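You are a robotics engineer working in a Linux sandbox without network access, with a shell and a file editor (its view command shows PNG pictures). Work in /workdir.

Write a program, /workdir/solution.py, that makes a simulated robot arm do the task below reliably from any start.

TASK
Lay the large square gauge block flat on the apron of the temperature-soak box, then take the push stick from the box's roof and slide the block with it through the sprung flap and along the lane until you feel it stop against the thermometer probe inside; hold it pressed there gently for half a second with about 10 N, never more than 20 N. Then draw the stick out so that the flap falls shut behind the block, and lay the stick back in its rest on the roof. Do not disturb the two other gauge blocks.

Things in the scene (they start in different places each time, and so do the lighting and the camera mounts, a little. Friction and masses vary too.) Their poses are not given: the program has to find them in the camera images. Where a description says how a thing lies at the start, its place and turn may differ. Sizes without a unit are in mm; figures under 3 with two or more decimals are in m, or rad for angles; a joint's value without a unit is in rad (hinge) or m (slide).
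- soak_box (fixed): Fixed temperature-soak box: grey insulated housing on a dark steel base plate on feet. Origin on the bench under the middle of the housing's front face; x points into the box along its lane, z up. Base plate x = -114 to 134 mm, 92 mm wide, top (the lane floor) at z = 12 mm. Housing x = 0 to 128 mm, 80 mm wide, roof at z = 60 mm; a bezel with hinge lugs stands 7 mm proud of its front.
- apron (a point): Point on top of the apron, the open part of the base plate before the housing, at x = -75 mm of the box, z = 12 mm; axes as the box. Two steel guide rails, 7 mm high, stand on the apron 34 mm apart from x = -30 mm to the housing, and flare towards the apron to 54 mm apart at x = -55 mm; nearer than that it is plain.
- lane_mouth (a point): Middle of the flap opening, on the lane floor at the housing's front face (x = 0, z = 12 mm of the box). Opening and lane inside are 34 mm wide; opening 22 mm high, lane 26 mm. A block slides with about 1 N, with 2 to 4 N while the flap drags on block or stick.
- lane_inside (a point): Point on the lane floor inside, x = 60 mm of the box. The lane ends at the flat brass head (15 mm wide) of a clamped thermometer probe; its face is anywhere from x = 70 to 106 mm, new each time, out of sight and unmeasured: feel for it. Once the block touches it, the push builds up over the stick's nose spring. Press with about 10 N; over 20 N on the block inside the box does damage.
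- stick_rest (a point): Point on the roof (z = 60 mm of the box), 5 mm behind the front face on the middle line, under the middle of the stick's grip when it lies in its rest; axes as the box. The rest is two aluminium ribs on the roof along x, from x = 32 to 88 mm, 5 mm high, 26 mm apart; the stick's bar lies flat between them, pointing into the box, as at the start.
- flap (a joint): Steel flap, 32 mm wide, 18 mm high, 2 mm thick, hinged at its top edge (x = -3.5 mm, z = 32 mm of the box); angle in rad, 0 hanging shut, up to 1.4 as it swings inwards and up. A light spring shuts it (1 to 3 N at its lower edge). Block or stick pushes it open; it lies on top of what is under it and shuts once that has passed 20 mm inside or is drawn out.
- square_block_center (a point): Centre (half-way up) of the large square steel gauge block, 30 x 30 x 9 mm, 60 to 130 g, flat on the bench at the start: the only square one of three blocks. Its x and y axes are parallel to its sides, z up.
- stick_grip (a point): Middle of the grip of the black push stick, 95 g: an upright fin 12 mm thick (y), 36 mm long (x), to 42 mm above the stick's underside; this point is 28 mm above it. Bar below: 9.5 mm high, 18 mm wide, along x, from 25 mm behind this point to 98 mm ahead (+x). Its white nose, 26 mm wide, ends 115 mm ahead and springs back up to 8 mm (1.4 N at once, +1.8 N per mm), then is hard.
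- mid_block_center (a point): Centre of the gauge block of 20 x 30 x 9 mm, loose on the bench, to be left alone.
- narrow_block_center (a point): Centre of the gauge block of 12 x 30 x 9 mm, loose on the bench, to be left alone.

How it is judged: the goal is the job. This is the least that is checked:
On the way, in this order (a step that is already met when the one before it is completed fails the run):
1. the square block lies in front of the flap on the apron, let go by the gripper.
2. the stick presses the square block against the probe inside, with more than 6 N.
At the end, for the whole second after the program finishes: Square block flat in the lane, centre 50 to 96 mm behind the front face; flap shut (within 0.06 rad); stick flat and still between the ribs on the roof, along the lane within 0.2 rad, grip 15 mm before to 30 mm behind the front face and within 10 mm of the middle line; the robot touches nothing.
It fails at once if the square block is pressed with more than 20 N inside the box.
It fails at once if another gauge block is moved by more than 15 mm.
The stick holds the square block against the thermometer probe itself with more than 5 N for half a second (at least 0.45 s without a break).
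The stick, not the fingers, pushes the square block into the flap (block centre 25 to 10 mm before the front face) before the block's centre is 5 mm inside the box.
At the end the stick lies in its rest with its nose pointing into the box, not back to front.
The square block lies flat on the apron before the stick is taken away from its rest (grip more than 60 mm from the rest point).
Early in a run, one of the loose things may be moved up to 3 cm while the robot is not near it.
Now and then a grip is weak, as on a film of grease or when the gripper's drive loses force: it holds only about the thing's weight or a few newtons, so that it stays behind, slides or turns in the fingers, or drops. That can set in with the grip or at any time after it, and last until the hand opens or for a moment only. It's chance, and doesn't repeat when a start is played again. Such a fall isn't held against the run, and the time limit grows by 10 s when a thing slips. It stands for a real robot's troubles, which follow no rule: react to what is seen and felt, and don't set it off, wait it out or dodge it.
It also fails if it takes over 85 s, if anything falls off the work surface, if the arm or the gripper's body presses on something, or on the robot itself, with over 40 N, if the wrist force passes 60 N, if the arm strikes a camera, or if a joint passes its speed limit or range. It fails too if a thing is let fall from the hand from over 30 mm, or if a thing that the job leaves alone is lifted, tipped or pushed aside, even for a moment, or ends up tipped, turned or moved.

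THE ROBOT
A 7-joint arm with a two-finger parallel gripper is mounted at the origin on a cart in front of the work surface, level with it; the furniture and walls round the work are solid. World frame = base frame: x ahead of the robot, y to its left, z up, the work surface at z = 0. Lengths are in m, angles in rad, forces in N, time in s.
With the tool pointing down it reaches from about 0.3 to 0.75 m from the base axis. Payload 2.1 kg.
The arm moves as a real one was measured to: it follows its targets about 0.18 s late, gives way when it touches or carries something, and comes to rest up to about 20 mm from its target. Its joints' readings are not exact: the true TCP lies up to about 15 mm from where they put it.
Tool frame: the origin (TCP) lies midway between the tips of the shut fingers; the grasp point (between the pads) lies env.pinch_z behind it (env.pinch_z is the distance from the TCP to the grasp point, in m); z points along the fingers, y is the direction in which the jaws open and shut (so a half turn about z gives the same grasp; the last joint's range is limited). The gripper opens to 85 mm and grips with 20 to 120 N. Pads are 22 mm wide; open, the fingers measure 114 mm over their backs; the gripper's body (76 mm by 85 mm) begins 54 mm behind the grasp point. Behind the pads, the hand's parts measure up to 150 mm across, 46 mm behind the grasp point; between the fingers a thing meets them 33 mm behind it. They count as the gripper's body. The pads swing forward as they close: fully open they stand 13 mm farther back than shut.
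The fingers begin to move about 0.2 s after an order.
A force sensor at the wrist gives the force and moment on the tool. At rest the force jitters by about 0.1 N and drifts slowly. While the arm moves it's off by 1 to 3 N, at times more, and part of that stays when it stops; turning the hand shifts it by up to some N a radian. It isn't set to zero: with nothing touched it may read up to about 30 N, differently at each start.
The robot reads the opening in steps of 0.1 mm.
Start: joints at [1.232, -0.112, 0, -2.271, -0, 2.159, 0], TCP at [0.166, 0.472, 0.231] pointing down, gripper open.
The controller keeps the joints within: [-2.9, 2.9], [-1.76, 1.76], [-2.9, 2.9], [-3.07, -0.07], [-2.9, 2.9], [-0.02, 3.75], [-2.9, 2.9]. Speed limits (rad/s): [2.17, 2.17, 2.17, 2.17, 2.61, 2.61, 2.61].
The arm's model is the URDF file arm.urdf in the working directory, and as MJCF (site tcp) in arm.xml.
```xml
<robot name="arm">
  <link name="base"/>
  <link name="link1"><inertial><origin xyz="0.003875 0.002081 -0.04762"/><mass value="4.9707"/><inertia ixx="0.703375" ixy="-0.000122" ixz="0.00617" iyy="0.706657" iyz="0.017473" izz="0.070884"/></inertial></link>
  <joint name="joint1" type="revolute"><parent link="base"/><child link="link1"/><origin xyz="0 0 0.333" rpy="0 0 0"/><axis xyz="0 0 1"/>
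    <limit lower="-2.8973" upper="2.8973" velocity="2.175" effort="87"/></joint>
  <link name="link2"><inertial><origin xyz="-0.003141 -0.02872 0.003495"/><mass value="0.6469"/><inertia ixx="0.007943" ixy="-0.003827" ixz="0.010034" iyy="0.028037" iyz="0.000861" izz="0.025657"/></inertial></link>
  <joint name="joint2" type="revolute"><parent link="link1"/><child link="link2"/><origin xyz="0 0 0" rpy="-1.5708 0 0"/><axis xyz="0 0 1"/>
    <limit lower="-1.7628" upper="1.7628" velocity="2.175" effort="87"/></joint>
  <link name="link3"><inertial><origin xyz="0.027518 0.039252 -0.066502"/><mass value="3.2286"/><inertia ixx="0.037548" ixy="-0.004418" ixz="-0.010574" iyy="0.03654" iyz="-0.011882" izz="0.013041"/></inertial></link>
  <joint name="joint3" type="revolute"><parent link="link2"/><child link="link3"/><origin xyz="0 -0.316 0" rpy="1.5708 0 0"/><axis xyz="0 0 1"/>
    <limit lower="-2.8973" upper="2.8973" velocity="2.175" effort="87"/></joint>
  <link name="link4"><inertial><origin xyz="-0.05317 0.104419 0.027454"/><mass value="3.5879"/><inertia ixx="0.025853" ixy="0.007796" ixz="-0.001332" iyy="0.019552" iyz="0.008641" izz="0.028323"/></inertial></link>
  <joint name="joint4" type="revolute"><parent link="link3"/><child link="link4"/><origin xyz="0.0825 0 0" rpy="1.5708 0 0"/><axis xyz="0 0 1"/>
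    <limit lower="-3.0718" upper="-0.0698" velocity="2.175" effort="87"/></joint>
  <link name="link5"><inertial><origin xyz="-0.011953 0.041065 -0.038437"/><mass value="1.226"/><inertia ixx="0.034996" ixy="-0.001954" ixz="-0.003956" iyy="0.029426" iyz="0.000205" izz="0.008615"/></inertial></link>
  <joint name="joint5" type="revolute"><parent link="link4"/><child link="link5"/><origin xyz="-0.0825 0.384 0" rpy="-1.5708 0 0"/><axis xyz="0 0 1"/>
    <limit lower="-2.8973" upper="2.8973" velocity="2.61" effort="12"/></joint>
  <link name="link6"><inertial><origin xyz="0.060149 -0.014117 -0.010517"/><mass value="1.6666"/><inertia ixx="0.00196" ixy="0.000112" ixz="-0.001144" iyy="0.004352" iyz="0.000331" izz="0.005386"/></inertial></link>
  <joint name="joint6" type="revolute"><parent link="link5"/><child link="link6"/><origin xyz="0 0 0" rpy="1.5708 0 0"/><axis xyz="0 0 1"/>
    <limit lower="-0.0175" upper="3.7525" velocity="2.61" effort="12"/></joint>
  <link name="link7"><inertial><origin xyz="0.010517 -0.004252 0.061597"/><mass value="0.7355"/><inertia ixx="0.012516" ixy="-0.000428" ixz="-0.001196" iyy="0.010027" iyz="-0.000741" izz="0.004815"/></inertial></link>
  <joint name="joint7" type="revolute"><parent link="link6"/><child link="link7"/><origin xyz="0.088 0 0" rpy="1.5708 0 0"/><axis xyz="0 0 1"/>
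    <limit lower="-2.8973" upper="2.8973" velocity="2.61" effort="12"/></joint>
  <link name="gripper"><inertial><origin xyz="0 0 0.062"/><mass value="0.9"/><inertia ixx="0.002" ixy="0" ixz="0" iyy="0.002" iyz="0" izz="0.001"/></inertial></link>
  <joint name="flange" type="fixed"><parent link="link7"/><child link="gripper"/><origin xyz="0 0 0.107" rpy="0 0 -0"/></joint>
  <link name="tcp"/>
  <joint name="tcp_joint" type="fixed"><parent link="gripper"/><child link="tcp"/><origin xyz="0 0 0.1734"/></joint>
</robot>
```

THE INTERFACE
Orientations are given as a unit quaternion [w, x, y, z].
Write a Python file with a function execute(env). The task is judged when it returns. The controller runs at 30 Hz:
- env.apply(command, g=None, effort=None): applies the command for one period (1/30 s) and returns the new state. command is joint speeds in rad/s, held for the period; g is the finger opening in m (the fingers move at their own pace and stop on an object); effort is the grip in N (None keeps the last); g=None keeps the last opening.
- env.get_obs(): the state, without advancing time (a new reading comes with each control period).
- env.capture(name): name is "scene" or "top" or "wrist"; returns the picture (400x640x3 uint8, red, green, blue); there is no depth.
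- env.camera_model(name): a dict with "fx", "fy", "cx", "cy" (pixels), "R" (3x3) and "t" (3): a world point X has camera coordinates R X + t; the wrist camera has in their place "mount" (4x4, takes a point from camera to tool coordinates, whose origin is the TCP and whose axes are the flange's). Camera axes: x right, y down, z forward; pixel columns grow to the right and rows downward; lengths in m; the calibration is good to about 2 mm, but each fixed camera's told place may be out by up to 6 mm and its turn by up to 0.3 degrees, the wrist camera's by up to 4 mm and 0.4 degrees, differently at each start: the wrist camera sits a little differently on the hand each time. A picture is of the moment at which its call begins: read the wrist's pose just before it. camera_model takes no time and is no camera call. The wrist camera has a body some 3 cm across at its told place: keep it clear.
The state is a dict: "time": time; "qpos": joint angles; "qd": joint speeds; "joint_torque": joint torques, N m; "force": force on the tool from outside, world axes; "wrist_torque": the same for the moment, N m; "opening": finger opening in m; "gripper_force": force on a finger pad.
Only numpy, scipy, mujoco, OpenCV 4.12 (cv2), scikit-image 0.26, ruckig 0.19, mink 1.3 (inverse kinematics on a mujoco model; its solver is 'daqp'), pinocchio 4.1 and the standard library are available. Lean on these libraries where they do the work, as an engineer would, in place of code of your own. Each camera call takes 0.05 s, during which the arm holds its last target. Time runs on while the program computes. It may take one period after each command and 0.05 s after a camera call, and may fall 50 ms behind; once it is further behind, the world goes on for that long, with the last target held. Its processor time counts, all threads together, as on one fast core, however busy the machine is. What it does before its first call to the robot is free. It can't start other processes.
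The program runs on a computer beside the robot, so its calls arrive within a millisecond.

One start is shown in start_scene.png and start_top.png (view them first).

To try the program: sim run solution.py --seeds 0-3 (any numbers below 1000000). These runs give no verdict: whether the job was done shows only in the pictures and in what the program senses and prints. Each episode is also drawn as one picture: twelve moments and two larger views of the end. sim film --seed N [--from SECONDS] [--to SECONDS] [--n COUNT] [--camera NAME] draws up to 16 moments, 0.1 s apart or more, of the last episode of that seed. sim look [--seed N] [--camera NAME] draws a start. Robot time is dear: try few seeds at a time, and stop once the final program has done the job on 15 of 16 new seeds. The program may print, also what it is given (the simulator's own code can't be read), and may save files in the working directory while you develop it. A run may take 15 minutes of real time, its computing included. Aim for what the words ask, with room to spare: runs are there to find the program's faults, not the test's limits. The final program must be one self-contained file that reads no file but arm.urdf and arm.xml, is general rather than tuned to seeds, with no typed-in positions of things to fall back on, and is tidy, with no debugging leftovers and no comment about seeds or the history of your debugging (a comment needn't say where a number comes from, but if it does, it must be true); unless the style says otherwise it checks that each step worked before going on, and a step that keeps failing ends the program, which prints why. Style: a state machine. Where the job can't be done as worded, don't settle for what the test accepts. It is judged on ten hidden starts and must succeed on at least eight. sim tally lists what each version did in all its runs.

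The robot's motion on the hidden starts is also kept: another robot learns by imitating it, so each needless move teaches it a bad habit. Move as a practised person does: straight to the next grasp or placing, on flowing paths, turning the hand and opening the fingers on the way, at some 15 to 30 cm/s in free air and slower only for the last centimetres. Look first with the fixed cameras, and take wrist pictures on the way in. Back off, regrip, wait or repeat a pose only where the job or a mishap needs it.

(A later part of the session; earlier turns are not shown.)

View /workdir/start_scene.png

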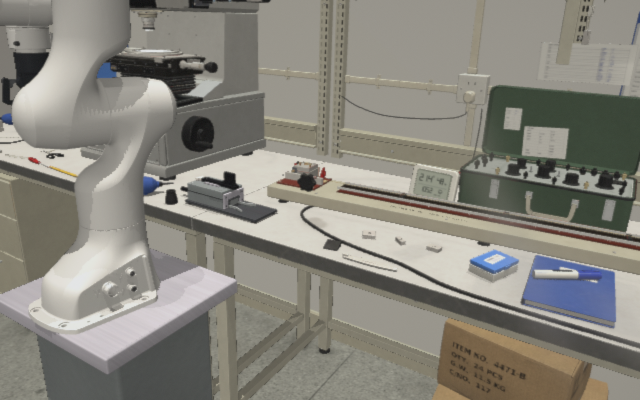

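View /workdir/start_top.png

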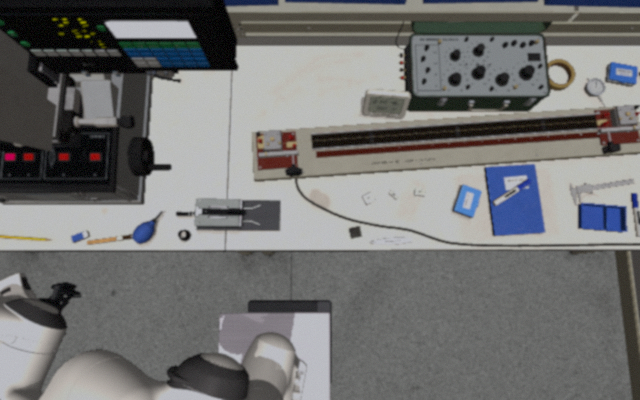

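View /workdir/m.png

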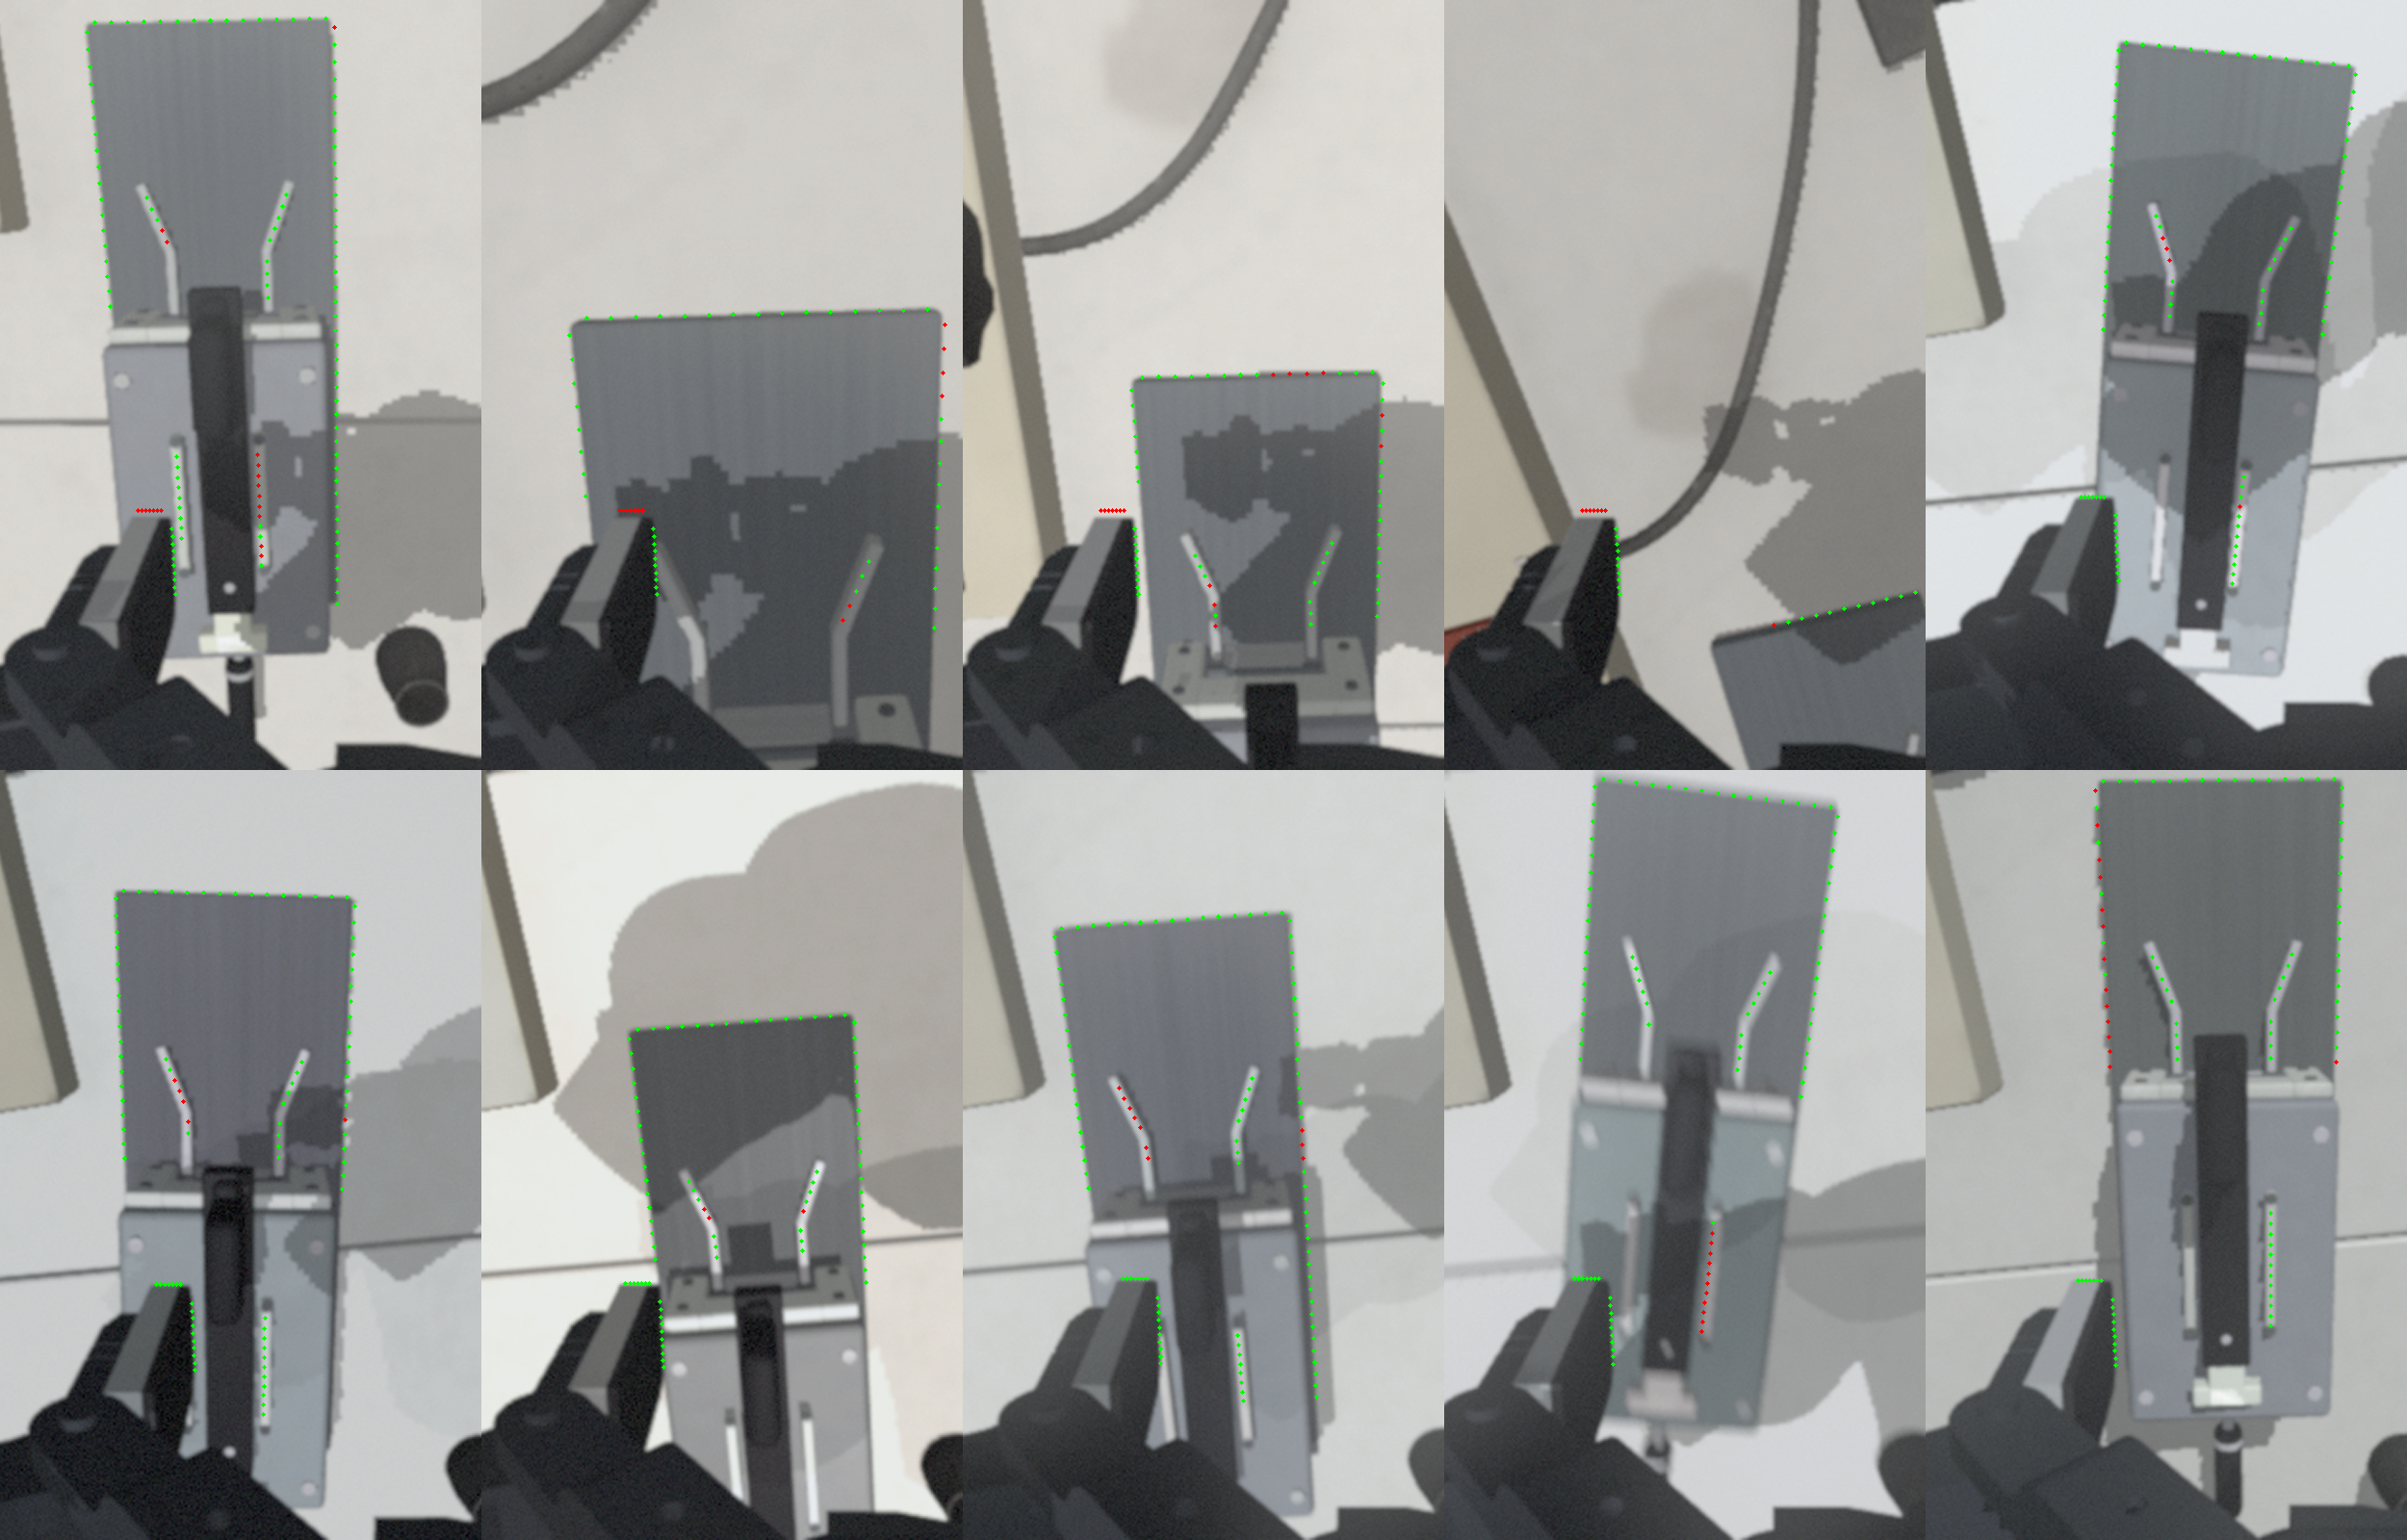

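```bash
cd /workdir; cat > tline.py <<'E'
from twr import *
from scipy.optimize import least_squares
def trace(g,a,b,r=5):
    a,b=np.array(a,float),np.array(b,float); n=np.array([-(b-a)[1],(b-a)[0]]); n/=norm(n); P=a+(b-a)*np.linspace(0,1,40)[:,None]; o=np.arange(-r,r,.1)
    pr=sample(blur(g,1.),P[:,None]+o[:,None]*n); gr=abs(pr[:,10:]-pr[:,:-10]); gr=np.maximum(gr-gr.max(1,keepdims=True)*.6,0); return P+n*((gr*o[5:-5]).sum(1)/gr.sum(1))[:,None]
for f,i,a,b in [('s_6',12,(5,190),(110,262)),('s_9',6,(462,5),(462,130)),('p1',10,(8,80),(215,250)),('p1',10,(415,8),(630,290)),('p1',13,(8,160),(150,268))]:
    c,l,p=pickle.load(open(f'd/{f}.pkl','rb')); W=[Shot(x[2],x[1]) for x in p if x[0]=='wrist']
for f in ['p1','s_6','s_9','s_15']:
    c,l,p=pickle.load(open(f'd/{f}.pkl','rb')); W=[Shot(x[2],x[1]) for x in p if x[0]=='wrist']; res=[]
    for w in W:
        L=cv2.createLineSegmentDetector().detect(w.grey.astype(np.uint8))[0][:,0]
        for a in L:
            A,B=a[:2],a[2:]; ln=norm(B-A)
            if ln<170: continue
            P=trace(w.grey,A,B,3); t=(B-A)/ln; n=np.array([-t[1],t[0]]); s=(P-P.mean(0))@t; co=np.polyfit(s,P@n,2); dist=(P.mean(0)-[320,200])@n
            if abs(dist)>100 and np.std(np.polyval(co,s)-P@n)<.15: res.append(co[0]/dist*395**2)
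    print(f,len(res),np.round(np.percentile(res,[25,50,75]),4))
E
python tline.py
```

```text
p1 36 [-0.01  0.    0.01]
s_6 16 [-0.    0.    0.01]
s_9 12 [-0.    0.    0.01]
s_15 12 [-0.02  0.    0.01]
```

```bash
cd /workdir; cat > tba.py <<'E'
from twr import *
from scipy.optimize import least_squares
D=[]
for f in ['p1','s_4','s_6','s_8','s_9','s_15','s_20']:
    c,l,p=pickle.load(open(f'd/{f}.pkl','rb')); sc=Scene(c['wrist']); X=[x for x in p if x[0]=='wrist']; W=[Shot(x[2],x[1]) for x in X]
    b=BenchMap(p[0][2],Camera(c['top']),.009); T,_=find_box(b); sc.put('box',T,[.006,.006,0,0,0,.05]); obs=[]
    def grab(k,name):
        w=W[k]; tool,_,cam,T=sc._trial(w.q,name,np.zeros(31)); rows=sc.visible(w,name,tool,cam,T); px,n,hw=w.geometry(cam,T,rows); dist,fo=w.edges(px,n,hw,5 if name=='hand' else 2.5)
        obs.append((name,w.q,X[k][1]['qd'],rows[fo],n[fo],((px*n).sum(1)+dist)[fo]))
    k=2 if f=='p1' else 0
    sc.fit(W[k],'hand',lattice((.007,.0007),(.007,.0007),(.006,.002),None,None,None)); 
    if f!='p1': grab(0,'hand')
    else: grab(11,'hand')
    for i in range(1,9 if f=='p1' else 4):
        sc.pose['stick']=sc.pose['box']@frame([REST_X,0,ROOF+GRIP_HEIGHT]); sc.loosen('joints',[.002]*7)
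        if sc.fit(W[i],'box',lattice((.024,.002),(.024,.002),None,None,None,(.09,.03)) if i==1 else None): grab(i,'box')
    D.append((sc.pose['box'],obs))
kin=Kinematics(); M0=np.array(c['wrist']['mount'])
names='f cx cy k1 bias thick dt railx rail_in flare_dx railz rib_y padfar padtip shutter'.split(); gs=np.array([2,2,2,.01,.3,3e-3,.03,1e-9,1e-3,2e-3,1e-3,1e-3,2e-3,1e-3,.02])
ls=np.r_[[.006]*7,[.003]*3,[.004]*3,.006,.006,.05]
def res(z,free,parts=False):
    g=z[:15]*gs*free; out=[]
    for k,(B,obs) in enumerate(D):
        x=z[15+16*k:31+16*k]*ls; M=shifted(M0,x[7:13]); T=shifted(B,np.r_[x[13:15],0,0,0,x[15]])
        for name,q,qd,rows,n,ms in obs:
            P=rows[:,:3].copy(); st=rows[:,9]>0
            def proj(dt):
                tool=kin(q+x[:7]+qd*dt)[0]; Y=carry(inv(tool@M)@(tool if name=='hand' else T),P); return Y[:,:2]/Y[:,2:]
            if name=='box':
                P[(~st)&(P[:,2]<.01),2]+=g[5]; r=st&(P[:,2]<.05); P[r,1]+=np.sign(P[r,1])*g[8]; P[r&(P[:,0]<-.03),0]+=g[9]; P[r,2]+=g[10]; r=st&(P[:,2]>.05); P[r,1]+=np.sign(P[r,1])*g[11]
            else:
                P[P[:,0]>.0105,0]+=g[12]; P[P[:,0]<-.0105,0]+=g[13]
            u=proj(g[6])
            if g[14]!=0: u=u+(proj(g[6]+.01)-u)/.01*g[14]*u[:,1:]
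            u=u*(1+g[3]*(u**2).sum(1,keepdims=True))*(395.008+g[0])+[320.027+g[1],202.0+g[2]]
            out.append(ms-(u*n).sum(1)-g[4]*~st)
    if parts: return out
    r=np.concatenate(out); return np.r_[np.sign(r)*np.sqrt(np.log1p((r/.5)**2))*.5/.6,z]
for fr in ([],['padfar','thick','rail_in','flare_dx','railz','rib_y'],['padfar','thick','rail_in','flare_dx','railz','rib_y','dt'],['padfar','thick','rail_in','flare_dx','railz','rib_y','dt','bias'],names):
    free=np.array([n in fr for n in names]); z=np.zeros(15+16*len(D)); z[12]=-.7
    r=least_squares(res,z,args=(free,),max_nfev=25); g=r.x[:15]*gs*free
    print('%.1f'%r.cost,{n:float('%.3g'%v) for n,v in zip(names,g) if v},np.array([np.median(abs(o)) for o in res(r.x,free,True)])[:13])
    print((r.x[15:].reshape(-1,16)*ls*1e3)[:,:13].mean(0))
print((r.x[15:].reshape(-1,16)*ls*1e3)[:,:13])
E
time python tba.py
```

```text
530.0 {} [0.42 0.49 0.31 0.19 0.31 0.23 0.17 0.23 0.2  0.17 0.19 0.25 0.24]
[ 0.73  1.16  1.99 -7.52 -5.17 -9.54 -6.81 -0.97  0.47  0.73  5.48 -0.23  0.82]
286.0 {'thick': -0.000703, 'rail_in': 0.000523, 'flare_dx': 0.000264, 'railz': 0.00115, 'rib_y': 0.000643, 'padfar': -0.002} [0.28 0.25 0.14 0.12 0.17 0.14 0.16 0.14 0.14 0.07 0.08 0.1  0.09]
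[  0.72  -0.6    0.93  -5.09  -2.87 -11.1   -7.22  -1.64   0.26   1.13   3.95   1.57  -2.03]
283.3 {'thick': -0.00065, 'dt': -0.000105, 'rail_in': 0.000531, 'flare_dx': 0.000236, 'railz': 0.00117, 'rib_y': 0.000599, 'padfar': -0.002} [0.27 0.25 0.14 0.12 0.17 0.14 0.17 0.14 0.14 0.06 0.09 0.11 0.1 ]
[  0.73  -0.03   1.13  -5.62  -3.28 -11.05  -7.05  -1.61   0.22   1.1    3.73   1.33  -1.94]
283.4 {'bias': -0.0436, 'thick': -0.0007, 'dt': -7.51e-05, 'rail_in': 0.000515, 'flare_dx': 0.00021, 'railz': 0.00117, 'rib_y': 0.000584, 'padfar': -0.00198} [0.27 0.24 0.13 0.12 0.17 0.16 0.17 0.14 0.13 0.06 0.09 0.11 0.09]
[  0.74   0.09   1.16  -5.98  -3.31 -10.92  -6.98  -1.61   0.21   1.07   3.63   1.35  -1.9 ]
278.0 {'f': -1.41, 'cx': -2.34, 'cy': -0.438, 'k1': 0.00586, 'bias': 0.0872, 'thick': -0.000206, 'dt': -0.000644, 'railx': -2.3e-27, 'rail_in': 0.000538, 'flare_dx': 0.000281, 'railz': 0.00142, 'rib_y': 0.000676, 'padfar': -0.0015, 'padtip': 0.000469, 'shutter': -0.00281} [0.25 0.27 0.12 0.11 0.22 0.11 0.2  0.14 0.16 0.07 0.1  0.1  0.1 ]
[ 0.54  0.44  0.87 -5.61 -3.32 -8.03 -6.35 -1.25  0.75  1.49  2.12  1.47 -1.09]
[[ -0.23  -2.26   0.91  -9.12  -0.25  -7.16  -9.15   1.87  -0.76   1.34   0.47   4.23  -3.91]
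 [  0.76  -1.08   1.65  -6.63  -4.73  -8.69  -5.86  -1.24   1.37  -2.44   3.69   1.56   2.65]
 [  0.74  -1.21   1.5   -9.05  -5.4   -8.03  -7.9   -2.24   2.08   3.47   0.91   3.15   2.88]
 [  0.21   0.16  -0.18  -3.92  -1.88  -6.72  -5.82  -2.64   0.24   1.68   1.18   0.61  -7.37]
 [  0.51   0.47   0.83  -9.08  -2.79  -4.77  -6.    -2.27   2.28   1.67  -1.87   4.57   0.07]
 [  1.53   3.12   1.33   1.21  -2.48  -8.74  -1.9   -0.61  -2.04   2.56   3.37  -3.53  -2.16]
 [  0.28   3.91   0.04  -2.68  -5.72 -12.13  -7.8   -1.62   2.08   2.13   7.09  -0.28   0.2 ]]

real	0m41.639s
user	1m30.763s
sys	0m0.162s
```

```bash
cd /workdir; python - <<'E'
s=open('src/c_scene.py').read()
a=s.index("STRIPES = "); b=s.index("class Shot")
s=s[:a]+'''# Middle lines of the guide rails and of the ribs of the rest.
STRIPES = np.vstack([line(np.multiply(a, [MM, s * MM, MM]), np.multiply(b, [MM, s * MM, MM]), [0, 1, 0], 4 * MM, 1.7 * MM)
                     for s in (1, -1)
                     for a, b in (((-53, 28.3, 19.5), (-32, 19.9, 19.5)), ((-28, 19, 19.5), (-9, 19, 19.5)),
                                  ((36, 15, 65), (84, 15, 65)))])


'''+s[b:]
s=s.replace("line([0.011, -gap, tip - 0.004], [0.011, -gap, tip - 0.028]","line([0.009, -gap, tip - 0.004], [0.009, -gap, tip - 0.028]")
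open('src/c_scene.py','w').write(s)
E
python -c "
from lib import *
o=[]
for f,i,uv,yaw in (('s_8',12,(294,188),-115),('s_20',12,(328,245),-96),('s_6',12,(160,186),-127),('s_6',12,(276,102),-66)):
    c,l,p=pickle.load(open(f'd/{f}.pkl','rb')); cam=cam_of(c,'wrist',p[i][1]); X=back(cam,uv,.003)
    a=rect(p[i][2][...,1].copy(),cam,X,.003,(900,900),.00004,np.radians(yaw)).astype(float); m_=np.median(a); a=np.dstack([np.clip((a/m_-.4)*330,0,255).astype(np.uint8)]*3)
    for k in range(0,900,25): 
        a[k,::5]=(0,0,255) if k==450 else (255,150,0); a[::5,k]=(0,0,255) if k==450 else (255,150,0)
    o.append(a)
cv2.imwrite('m.png',np.vstack([np.hstack(o[:2]),np.hstack(o[2:])]))"
```

View /workdir/m.png

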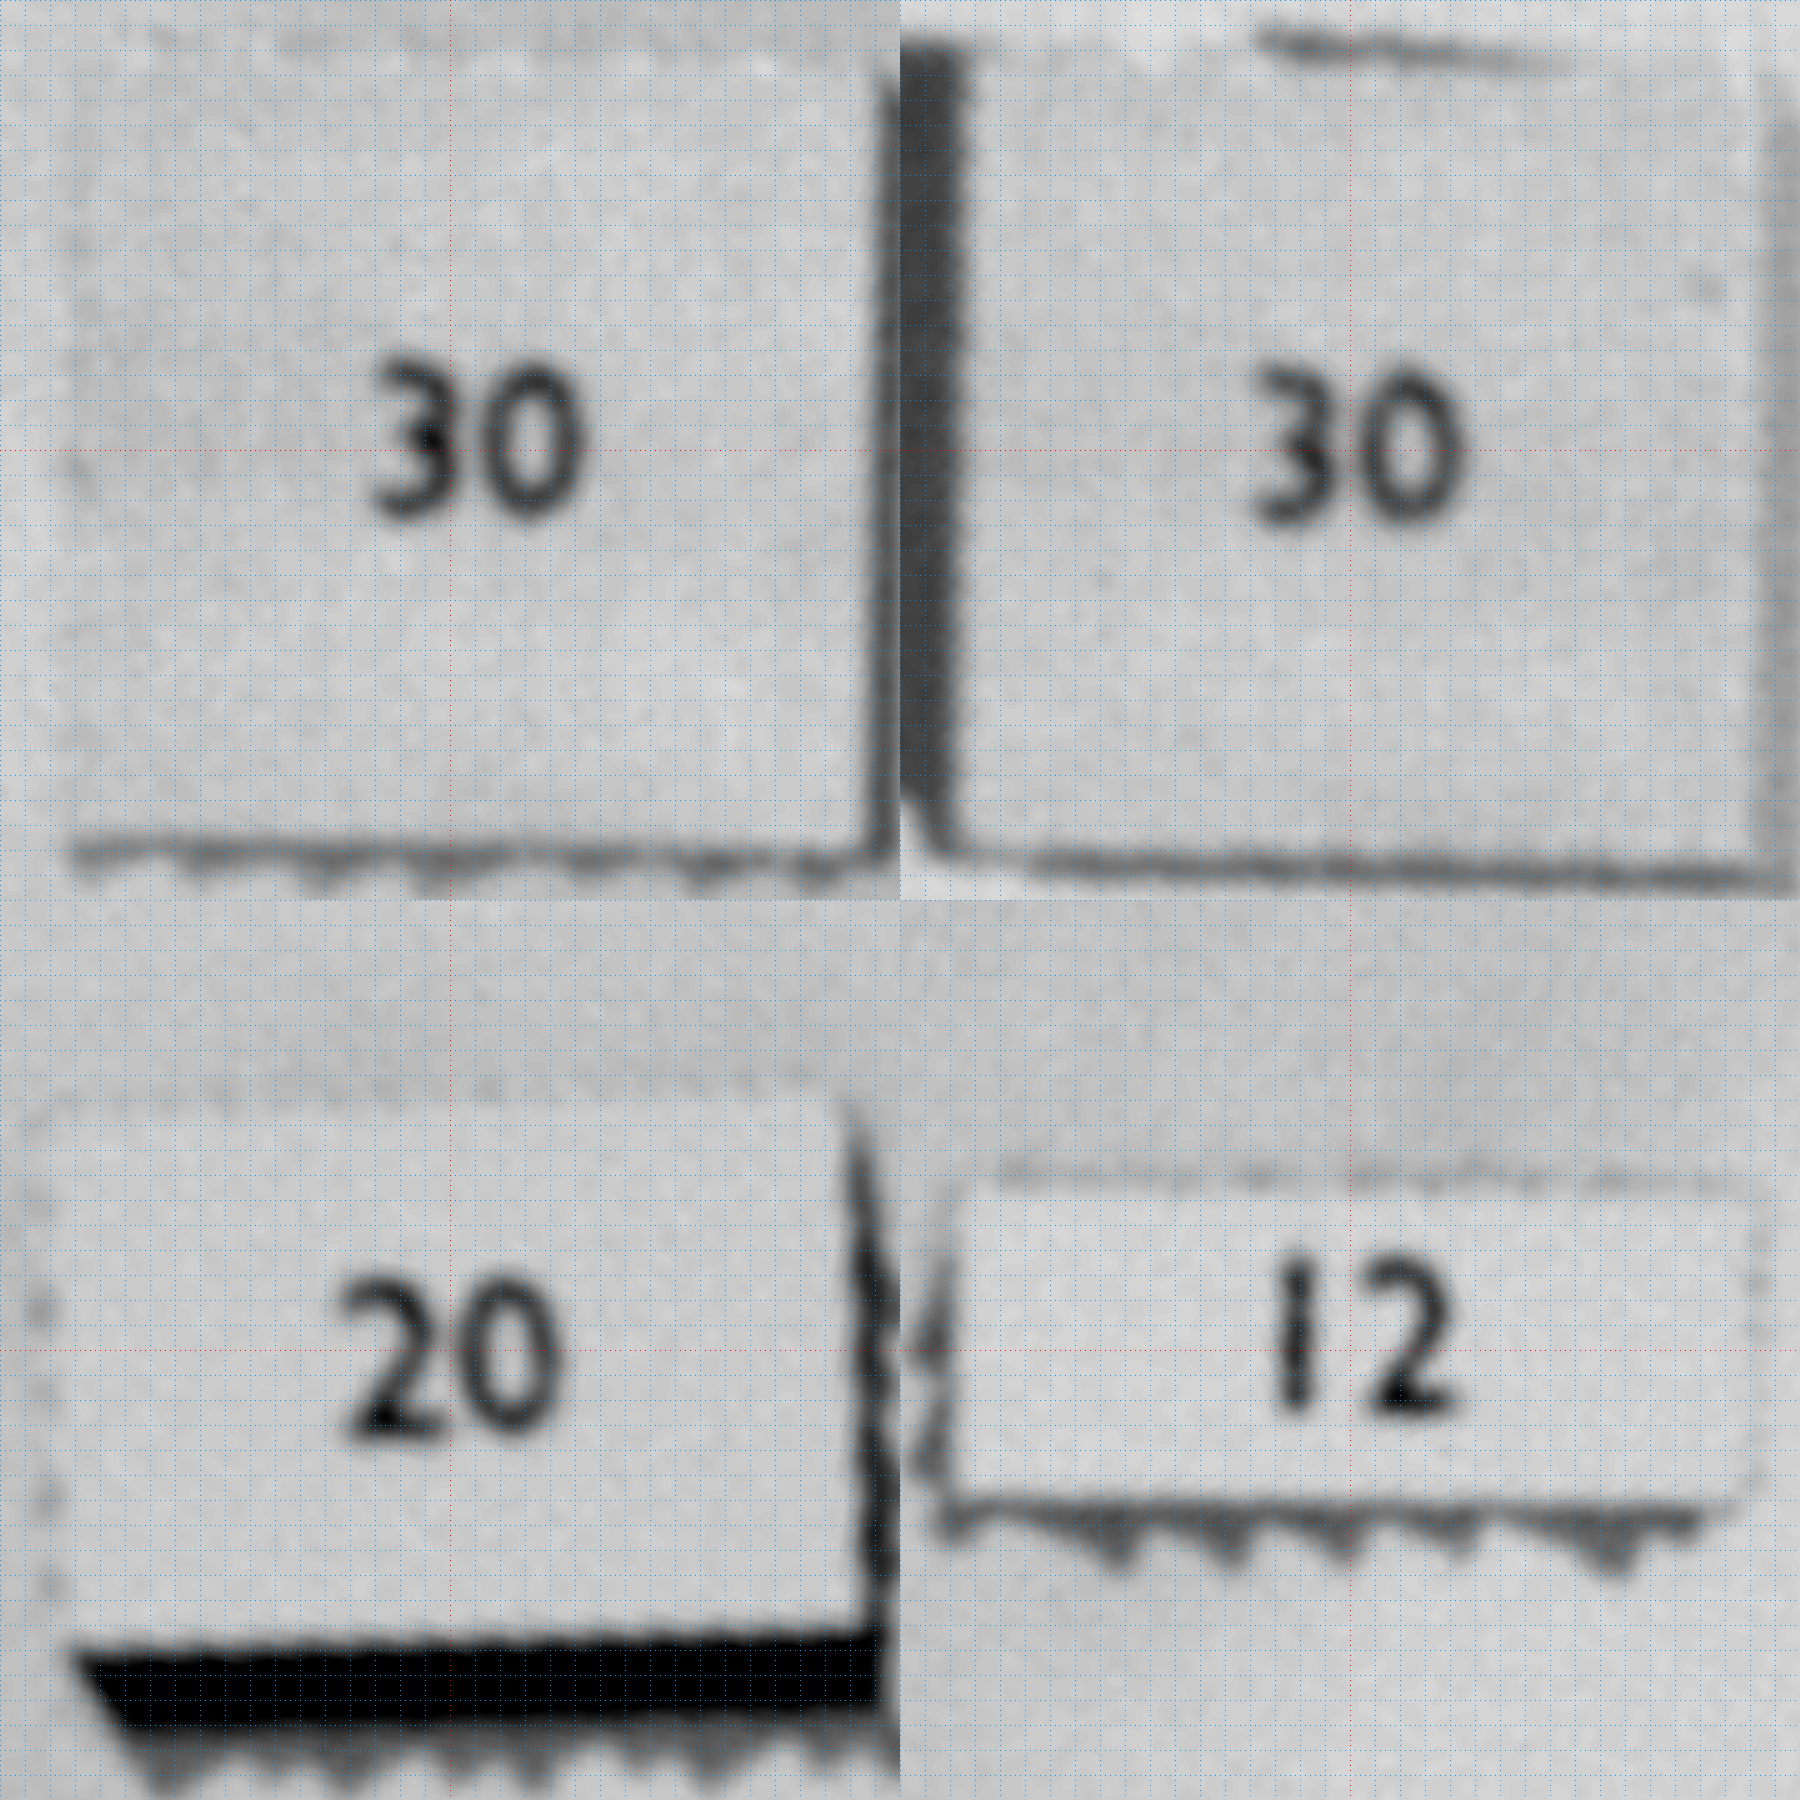

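```bash
cd /workdir; cat > src/d_label.py <<'E'
class Labels:
    """Reads the numbers printed in the middle of the gauge blocks."""
    STEP, HALF, TURNS = 0.4 * MM, 16, 60
    # Pen strokes of the figures in mm, and where they stand on each block.
    STROKES = {"0": [(1.4 * np.cos(a), 2.5 * np.sin(a)) for a in np.linspace(0, 2 * np.pi, 17)],
               "1": [(0, 2.7), (0, -2.7)],
               "2": [(-1.5, 2.2), (-0.3, 2.7), (0.9, 2.2), (1.2, 1.1), (0.3, -0.6), (-1.2, -2.5), (1.7, -2.5)],
               "3": [(-1, 2.5), (-0.1, 2.7), (0.9, 2.3), (1.1, 1.5), (0.8, 0.6), (0, 0.1), (1, -0.4), (1.2, -1.3),
                     (0.8, -2.2), (-0.2, -2.6), (-1.1, -2.3)]}
    PLACES = {"30": (-2.2, 2.3), "20": (-2.3, 2.2), "12": (-2.0, 2.1)}

    def __init__(self):
        size = 2 * self.HALF + 1
        self.disc = norm(np.indices((size, size)) - self.HALF, axis=0) <= self.HALF
        self.kinds, glyphs = [], []
        for name, places in self.PLACES.items():
            for yaw in np.arange(self.TURNS) * 2 * np.pi / self.TURNS:
                canvas = np.zeros((5 * size, 5 * size), np.uint8)
                for figure, x in zip(name, places):
                    points = (np.add(self.STROKES[figure], [x, 0]) * MM) @ frame(yaw=yaw)[:2, :2].T
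                    cells = np.rint(5 * (points / self.STEP + self.HALF) + 2).astype(np.int32)
                    cv2.polylines(canvas, [cells], False, 255, 10)
                glyphs.append(blur(cv2.resize(canvas.astype(np.float32), (size, size), interpolation=cv2.INTER_AREA), 1.1))
                self.kinds.append((name, yaw))
        self.glyphs = np.dstack(glyphs)

    def normalised(self, windows):
        flat = windows[..., self.disc]
        flat = flat - flat.mean(-1, keepdims=True)
        return flat / (norm(flat, axis=-1, keepdims=True) + 1e-6)

    def bank(self, travel):
        """The figures as they look sharp, and smeared by the camera's travel (m/s) during an exposure."""
        banks = [self.glyphs]
        for exposure in (0.015, 0.03):
            half = travel * exposure / 2 / self.STEP
            if 1.2 < norm(half) < 10:
                kernel = np.zeros((21, 21), np.float32)
                np.add.at(kernel, tuple(np.rint(10 + np.linspace(-1, 1, 41)[:, None] * half[::-1]).astype(int).T), 1)
                banks.append(cv2.filter2D(self.glyphs, -1, kernel, borderType=cv2.BORDER_CONSTANT))
        return self.normalised(np.dstack(banks).transpose(2, 0, 1))

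    def read(self, shot, camera, tool, centre, radius, travel):
        """Blocks within radius of centre (a point level with their tops): (match, lead, name, frame)."""
        n = int(radius / self.STEP) + self.HALF
        corner = centre - np.array([n, n, 0]) * self.STEP
        plane = np.log(camera.rectify(shot.grey, corner, self.STEP, (2 * n + 1,) * 2) + 5)
        ink = cv2.morphologyEx(blur(plane, 0.7), cv2.MORPH_BLACKHAT, np.ones((13, 13), np.uint8))
        coarse = cv2.resize(np.minimum(ink, 0.3), None, fx=0.25, fy=0.25, interpolation=cv2.INTER_AREA)
        cells = peaks(blur(coarse, 1.6) - blur(coarse, 3.5), 3, 0.012) * 4 + 2
        border = self.HALF + 5
        cells = cells[((cells >= border) & (cells <= 2 * n - border)).all(1)]
        pixels = camera.project(corner + np.c_[cells, np.zeros(len(cells))] * self.STEP)
        cells = cells[in_picture(pixels, 10) & ~covered(pixels, shot.hand(camera, tool), 5)][:14]
        bank, found = self.bank(travel), []
        for col, row in cells:
            patch = ink[row - border:row + border + 1, col - border:col + border + 1]
            windows = self.normalised(np.lib.stride_tricks.sliding_window_view(patch, self.disc.shape))
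            if (windows[1::2, 1::2].reshape(25, -1) @ bank[::2].T).max() < 0.55:
                continue
            score = (windows.reshape(121, -1) @ bank.T).reshape(11, 11, -1, 3, self.TURNS).max(2)
            i, j, kind, turn = np.unravel_index(score.argmax(), score.shape)
            second, match = np.sort(score.max((0, 1, 3)))[1:]
            if match < 0.72 or not (0 < i < 10 and 0 < j < 10):
                continue
            best = score[:, :, kind]
            cell = [col + j - 5 + summit(best[i, j - 1:j + 2, turn]), row + i - 5 + summit(best[i - 1:i + 2, j, turn]), 0]
            name, yaw = self.kinds[kind * self.TURNS + turn]
            yaw += summit(best[i, j].take([turn - 1, turn, turn + 1], mode="wrap")) * 2 * np.pi / self.TURNS
            found.append((match, match - second, name, frame(corner + np.multiply(cell, self.STEP), yaw)))
        return found


E
python - <<'E'
s=open('src/a_head.py').read()
s=s.replace("def blur(",'''def summit(values):
    """Where the parabola through three evenly spaced values peaks, from the middle one."""
    a, b, c = values
    return np.clip(0.5 * (a - c) / np.minimum(a - 2 * b + c, -1e-9), -0.5, 0.5)


def blur(''')
open('src/a_head.py','w').write(s)
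s=open('src/c_scene.py').read()
a=s.index("        a, b, c = step[k - 1"); b=s.index("        return offsets[k]")
s=s[:a]+"        fine = summit([step[k - 1, i], step[k, i], step[k + 1, i]])\n"+s[b:]
open('src/c_scene.py','w').write(s)
E
sed -i 's/\[a-c\]\*/[a-d]*/' twr.py
cat > tlab.py <<'E'
from twr import *
L=Labels()
for f in ['p1','s_4','s_6','s_8','s_9','s_15','s_20']:
    c,l,p=pickle.load(open(f'd/{f}.pkl','rb')); sc=Scene(c['wrist']); X=[x for x in p if x[0]=='wrist']; W=[Shot(x[2],x[1]) for x in X]
    b=BenchMap(p[0][2],Camera(c['top']),.009); T,_=find_box(b); sc.put('box',T,[.006,.006,0,0,0,.05]); F=find_blocks(b)
    ok=sc.fit(W[11 if f=='p1' else 0],'hand',lattice((.007,.0007),(.007,.0007),(.006,.002),None,None,None)); print(f,'%.2f'%sc.debug[-1],F[0][1]*1e3,np.degrees(F[0][2]))
    for i in (1,2,3):
        sc.pose['stick']=sc.pose['box']@frame([REST_X,0,ROOF+GRIP_HEIGHT]); sc.loosen('joints',[.001]*7)
        sc.fit(W[i],'box',lattice((.024,.002),(.024,.002),None,None,None,(.09,.03)) if i==1 else None)
    for i in (range(9,14) if f=='p1' else range(5,10)):
        w=W[i]; tool,J=sc.kin(w.q+sc.joints); v=(J@X[i][1]['qd'])[:2]; t=time.process_time()
        R=L.read(w,sc.camera(w.q),tool,np.array([.49,-.37,.009]),.12,v)
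        print('  v%.2f z%.3f t%.3f'%(norm(v),tool[2,3],time.process_time()-t),' | '.join('%s %.2f %.2f (%.1f %.1f) %.1f'%(r[2],r[0],r[1],*(r[3][:2,3]*1e3),np.degrees(angles(r[3])[0])) for r in sorted(R,key=lambda r:r[2])[::-1]))
E
OMP_NUM_THREADS=1 OPENBLAS_NUM_THREADS=1 python tlab.py
```

```text
p1 0.96 [ 481. -316.] 59.99999999999999
  v0.00 z0.152 t0.013 30 0.90 0.08 (509.9 -336.5) -121.1 | 30 0.74 0.06 (387.8 -410.7) 72.5
  v0.01 z0.139 t0.012 30 0.92 0.05 (509.8 -336.5) -120.2 | 20 0.93 0.04 (499.9 -443.8) -106.1
  v0.00 z0.073 t0.012 30 0.96 0.10 (509.5 -336.1) -120.5 | 20 0.95 0.04 (499.7 -443.4) -107.0
  v0.00 z0.068 t0.012 30 0.95 0.09 (509.5 -336.0) -120.4 | 20 0.95 0.05 (499.6 -443.4) -106.3
  v0.00 z0.035 t0.012 30 0.93 0.10 (509.2 -335.7) -119.7 | 20 0.97 0.06 (499.6 -443.2) -105.7
s_4 1.00 [ 496. -244.] 82.5
  v0.18 z0.144 t0.083 30 0.79 0.01 (405.6 -295.8) -100.2 | 30 0.92 0.09 (521.0 -258.0) -91.5 | 30 0.77 0.01 (403.6 -305.1) -97.1 | 30 0.82 0.04 (409.4 -277.3) -95.6 | 30 0.81 0.01 (413.3 -260.3) 71.5 | 12 0.91 0.20 (460.3 -322.1) -85.2
  v0.14 z0.128 t0.085 30 0.74 0.01 (395.2 -366.4) -88.4 | 30 0.77 0.04 (397.7 -347.3) -92.0 | 12 0.81 0.10 (460.5 -321.5) -86.8
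  v0.10 z0.108 t0.085 30 0.73 0.01 (388.3 -405.5) 72.6
  v0.04 z0.077 t0.046 
  v0.00 z0.047 t0.012 12 0.94 0.21 (461.6 -320.2) -84.8
s_6 1.00 [ 503. -356.] 45.0
  v0.18 z0.143 t0.082 30 0.95 0.06 (524.8 -360.7) -135.5 | 30 0.79 0.01 (405.6 -298.7) -107.2 | 30 0.76 0.00 (414.0 -259.9) -109.5 | 30 0.76 0.00 (409.2 -280.6) 72.0 | 30 0.82 0.05 (402.0 -316.1) 74.2
  v0.14 z0.127 t0.087 30 0.73 0.02 (395.7 -366.7) -92.0 | 30 0.94 0.06 (525.1 -360.1) -135.6 | 30 0.73 0.04 (505.9 -436.8) 47.6 | 20 0.96 0.04 (522.8 -435.3) -123.9
  v0.10 z0.107 t0.086 30 0.95 0.06 (525.4 -359.6) -135.5
  v0.04 z0.076 t0.048 20 0.95 0.03 (523.4 -434.1) -125.3
  v0.00 z0.046 t0.011 20 0.96 0.06 (523.6 -433.8) -124.1
s_8 1.00 [ 456. -387.] 67.5
  v0.18 z0.144 t0.085 30 0.81 0.01 (405.9 -301.3) -98.6 | 30 0.79 0.03 (403.1 -314.6) 72.9 | 30 0.74 0.02 (412.4 -271.8) -109.2 | 20 0.93 0.04 (528.9 -285.6) -110.6
  v0.15 z0.129 t0.093 30 0.96 0.04 (472.2 -387.0) -116.4 | 30 0.75 0.02 (403.5 -315.9) 73.2 | 20 0.76 0.03 (400.6 -333.8) 70.5 | 20 0.73 0.01 (399.1 -345.4) 70.8 | 20 0.72 0.02 (397.6 -368.4) -138.8
  v0.10 z0.108 t0.087 30 0.97 0.05 (472.5 -386.1) -116.3 | 30 0.73 0.01 (415.6 -262.2) 72.5 | 12 0.91 0.19 (468.7 -462.8) -47.5
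  v0.04 z0.077 t0.047 30 0.98 0.07 (472.8 -385.3) -115.4 | 12 0.95 0.20 (469.1 -461.8) -47.4
  v0.00 z0.048 t0.011 30 0.96 0.07 (473.2 -384.6) -114.7 | 12 0.94 0.23 (469.6 -461.3) -51.1
s_9 1.00 [ 527. -206.] 45.0
  v0.18 z0.142 t0.081 30 0.78 0.02 (410.8 -273.9) -107.2 | 30 0.79 0.02 (403.9 -305.7) 83.1 | 30 0.79 0.01 (408.4 -284.8) 79.2 | 20 0.95 0.04 (502.5 -323.6) -115.1
  v0.14 z0.126 t0.088 30 0.83 0.04 (394.9 -370.8) 84.1 | 30 0.74 0.02 (398.3 -347.6) -108.7
  v0.10 z0.106 t0.088 30 0.78 0.00 (388.7 -404.6) 75.8 | 20 0.97 0.04 (503.3 -322.7) -114.8 | 12 0.97 0.19 (515.7 -423.1) -95.6
  v0.04 z0.075 t0.049 20 0.95 0.04 (503.4 -322.3) -113.9 | 12 0.97 0.21 (515.9 -422.3) -97.1
  v0.00 z0.045 t0.012 12 0.96 0.20 (516.2 -421.7) -98.0
s_15 1.00 [ 538. -302.] 75.0
  v0.18 z0.146 t0.079 30 0.81 0.03 (543.3 -314.8) 72.5 | 30 0.84 0.05 (405.3 -316.3) 74.6
  v0.15 z0.130 t0.088 30 0.85 0.03 (565.3 -295.8) -107.9 | 30 0.75 0.02 (404.0 -333.4) 84.3 | 30 0.73 0.02 (406.0 -318.8) 72.9 | 30 0.77 0.03 (401.9 -346.7) -95.9
  v0.10 z0.110 t0.086 30 0.73 0.00 (398.0 -378.8) -97.9 | 30 0.75 0.03 (402.7 -346.7) -96.8
  v0.04 z0.079 t0.048 20 0.94 0.05 (502.7 -413.7) -94.4 | 12 0.97 0.22 (449.9 -460.4) -90.6
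  v0.00 z0.049 t0.011 20 0.97 0.06 (503.1 -412.8) -94.0 | 12 0.98 0.26 (450.0 -459.9) -89.3
s_20 1.00 [ 483. -328.] 82.5
  v0.18 z0.142 t0.084 30 0.84 0.03 (399.4 -317.7) 74.1 | 30 0.95 0.08 (477.9 -349.7) -97.5 | 30 0.78 0.01 (411.5 -261.2) 71.8 | 12 0.72 0.09 (607.4 -301.8) -87.8
  v0.15 z0.126 t0.088 30 0.72 0.02 (410.0 -271.6) -94.6 | 30 0.72 0.01 (395.6 -347.7) -90.9 | 30 0.96 0.09 (478.5 -349.6) -98.1 | 30 0.78 0.07 (483.4 -377.7) -48.8 | 20 0.74 0.00 (412.0 -262.3) 71.6 | 20 0.94 0.02 (475.7 -390.6) -68.9
  v0.10 z0.105 t0.089 30 0.95 0.07 (478.9 -349.4) -96.8 | 30 0.79 0.04 (492.7 -333.6) 160.8 | 30 0.75 0.04 (464.8 -375.7) 26.4 | 20 0.96 0.05 (476.1 -390.4) -70.1 | 12 0.77 0.05 (608.5 -449.8) 174.1
  v0.04 z0.074 t0.048 30 0.98 0.09 (479.3 -349.3) -96.9 | 20 0.96 0.03 (476.5 -390.1) -69.5
  v0.00 z0.045 t0.012 30 0.95 0.06 (479.4 -349.1) -96.5 | 20 0.96 0.05 (476.7 -389.9) -69.9
```

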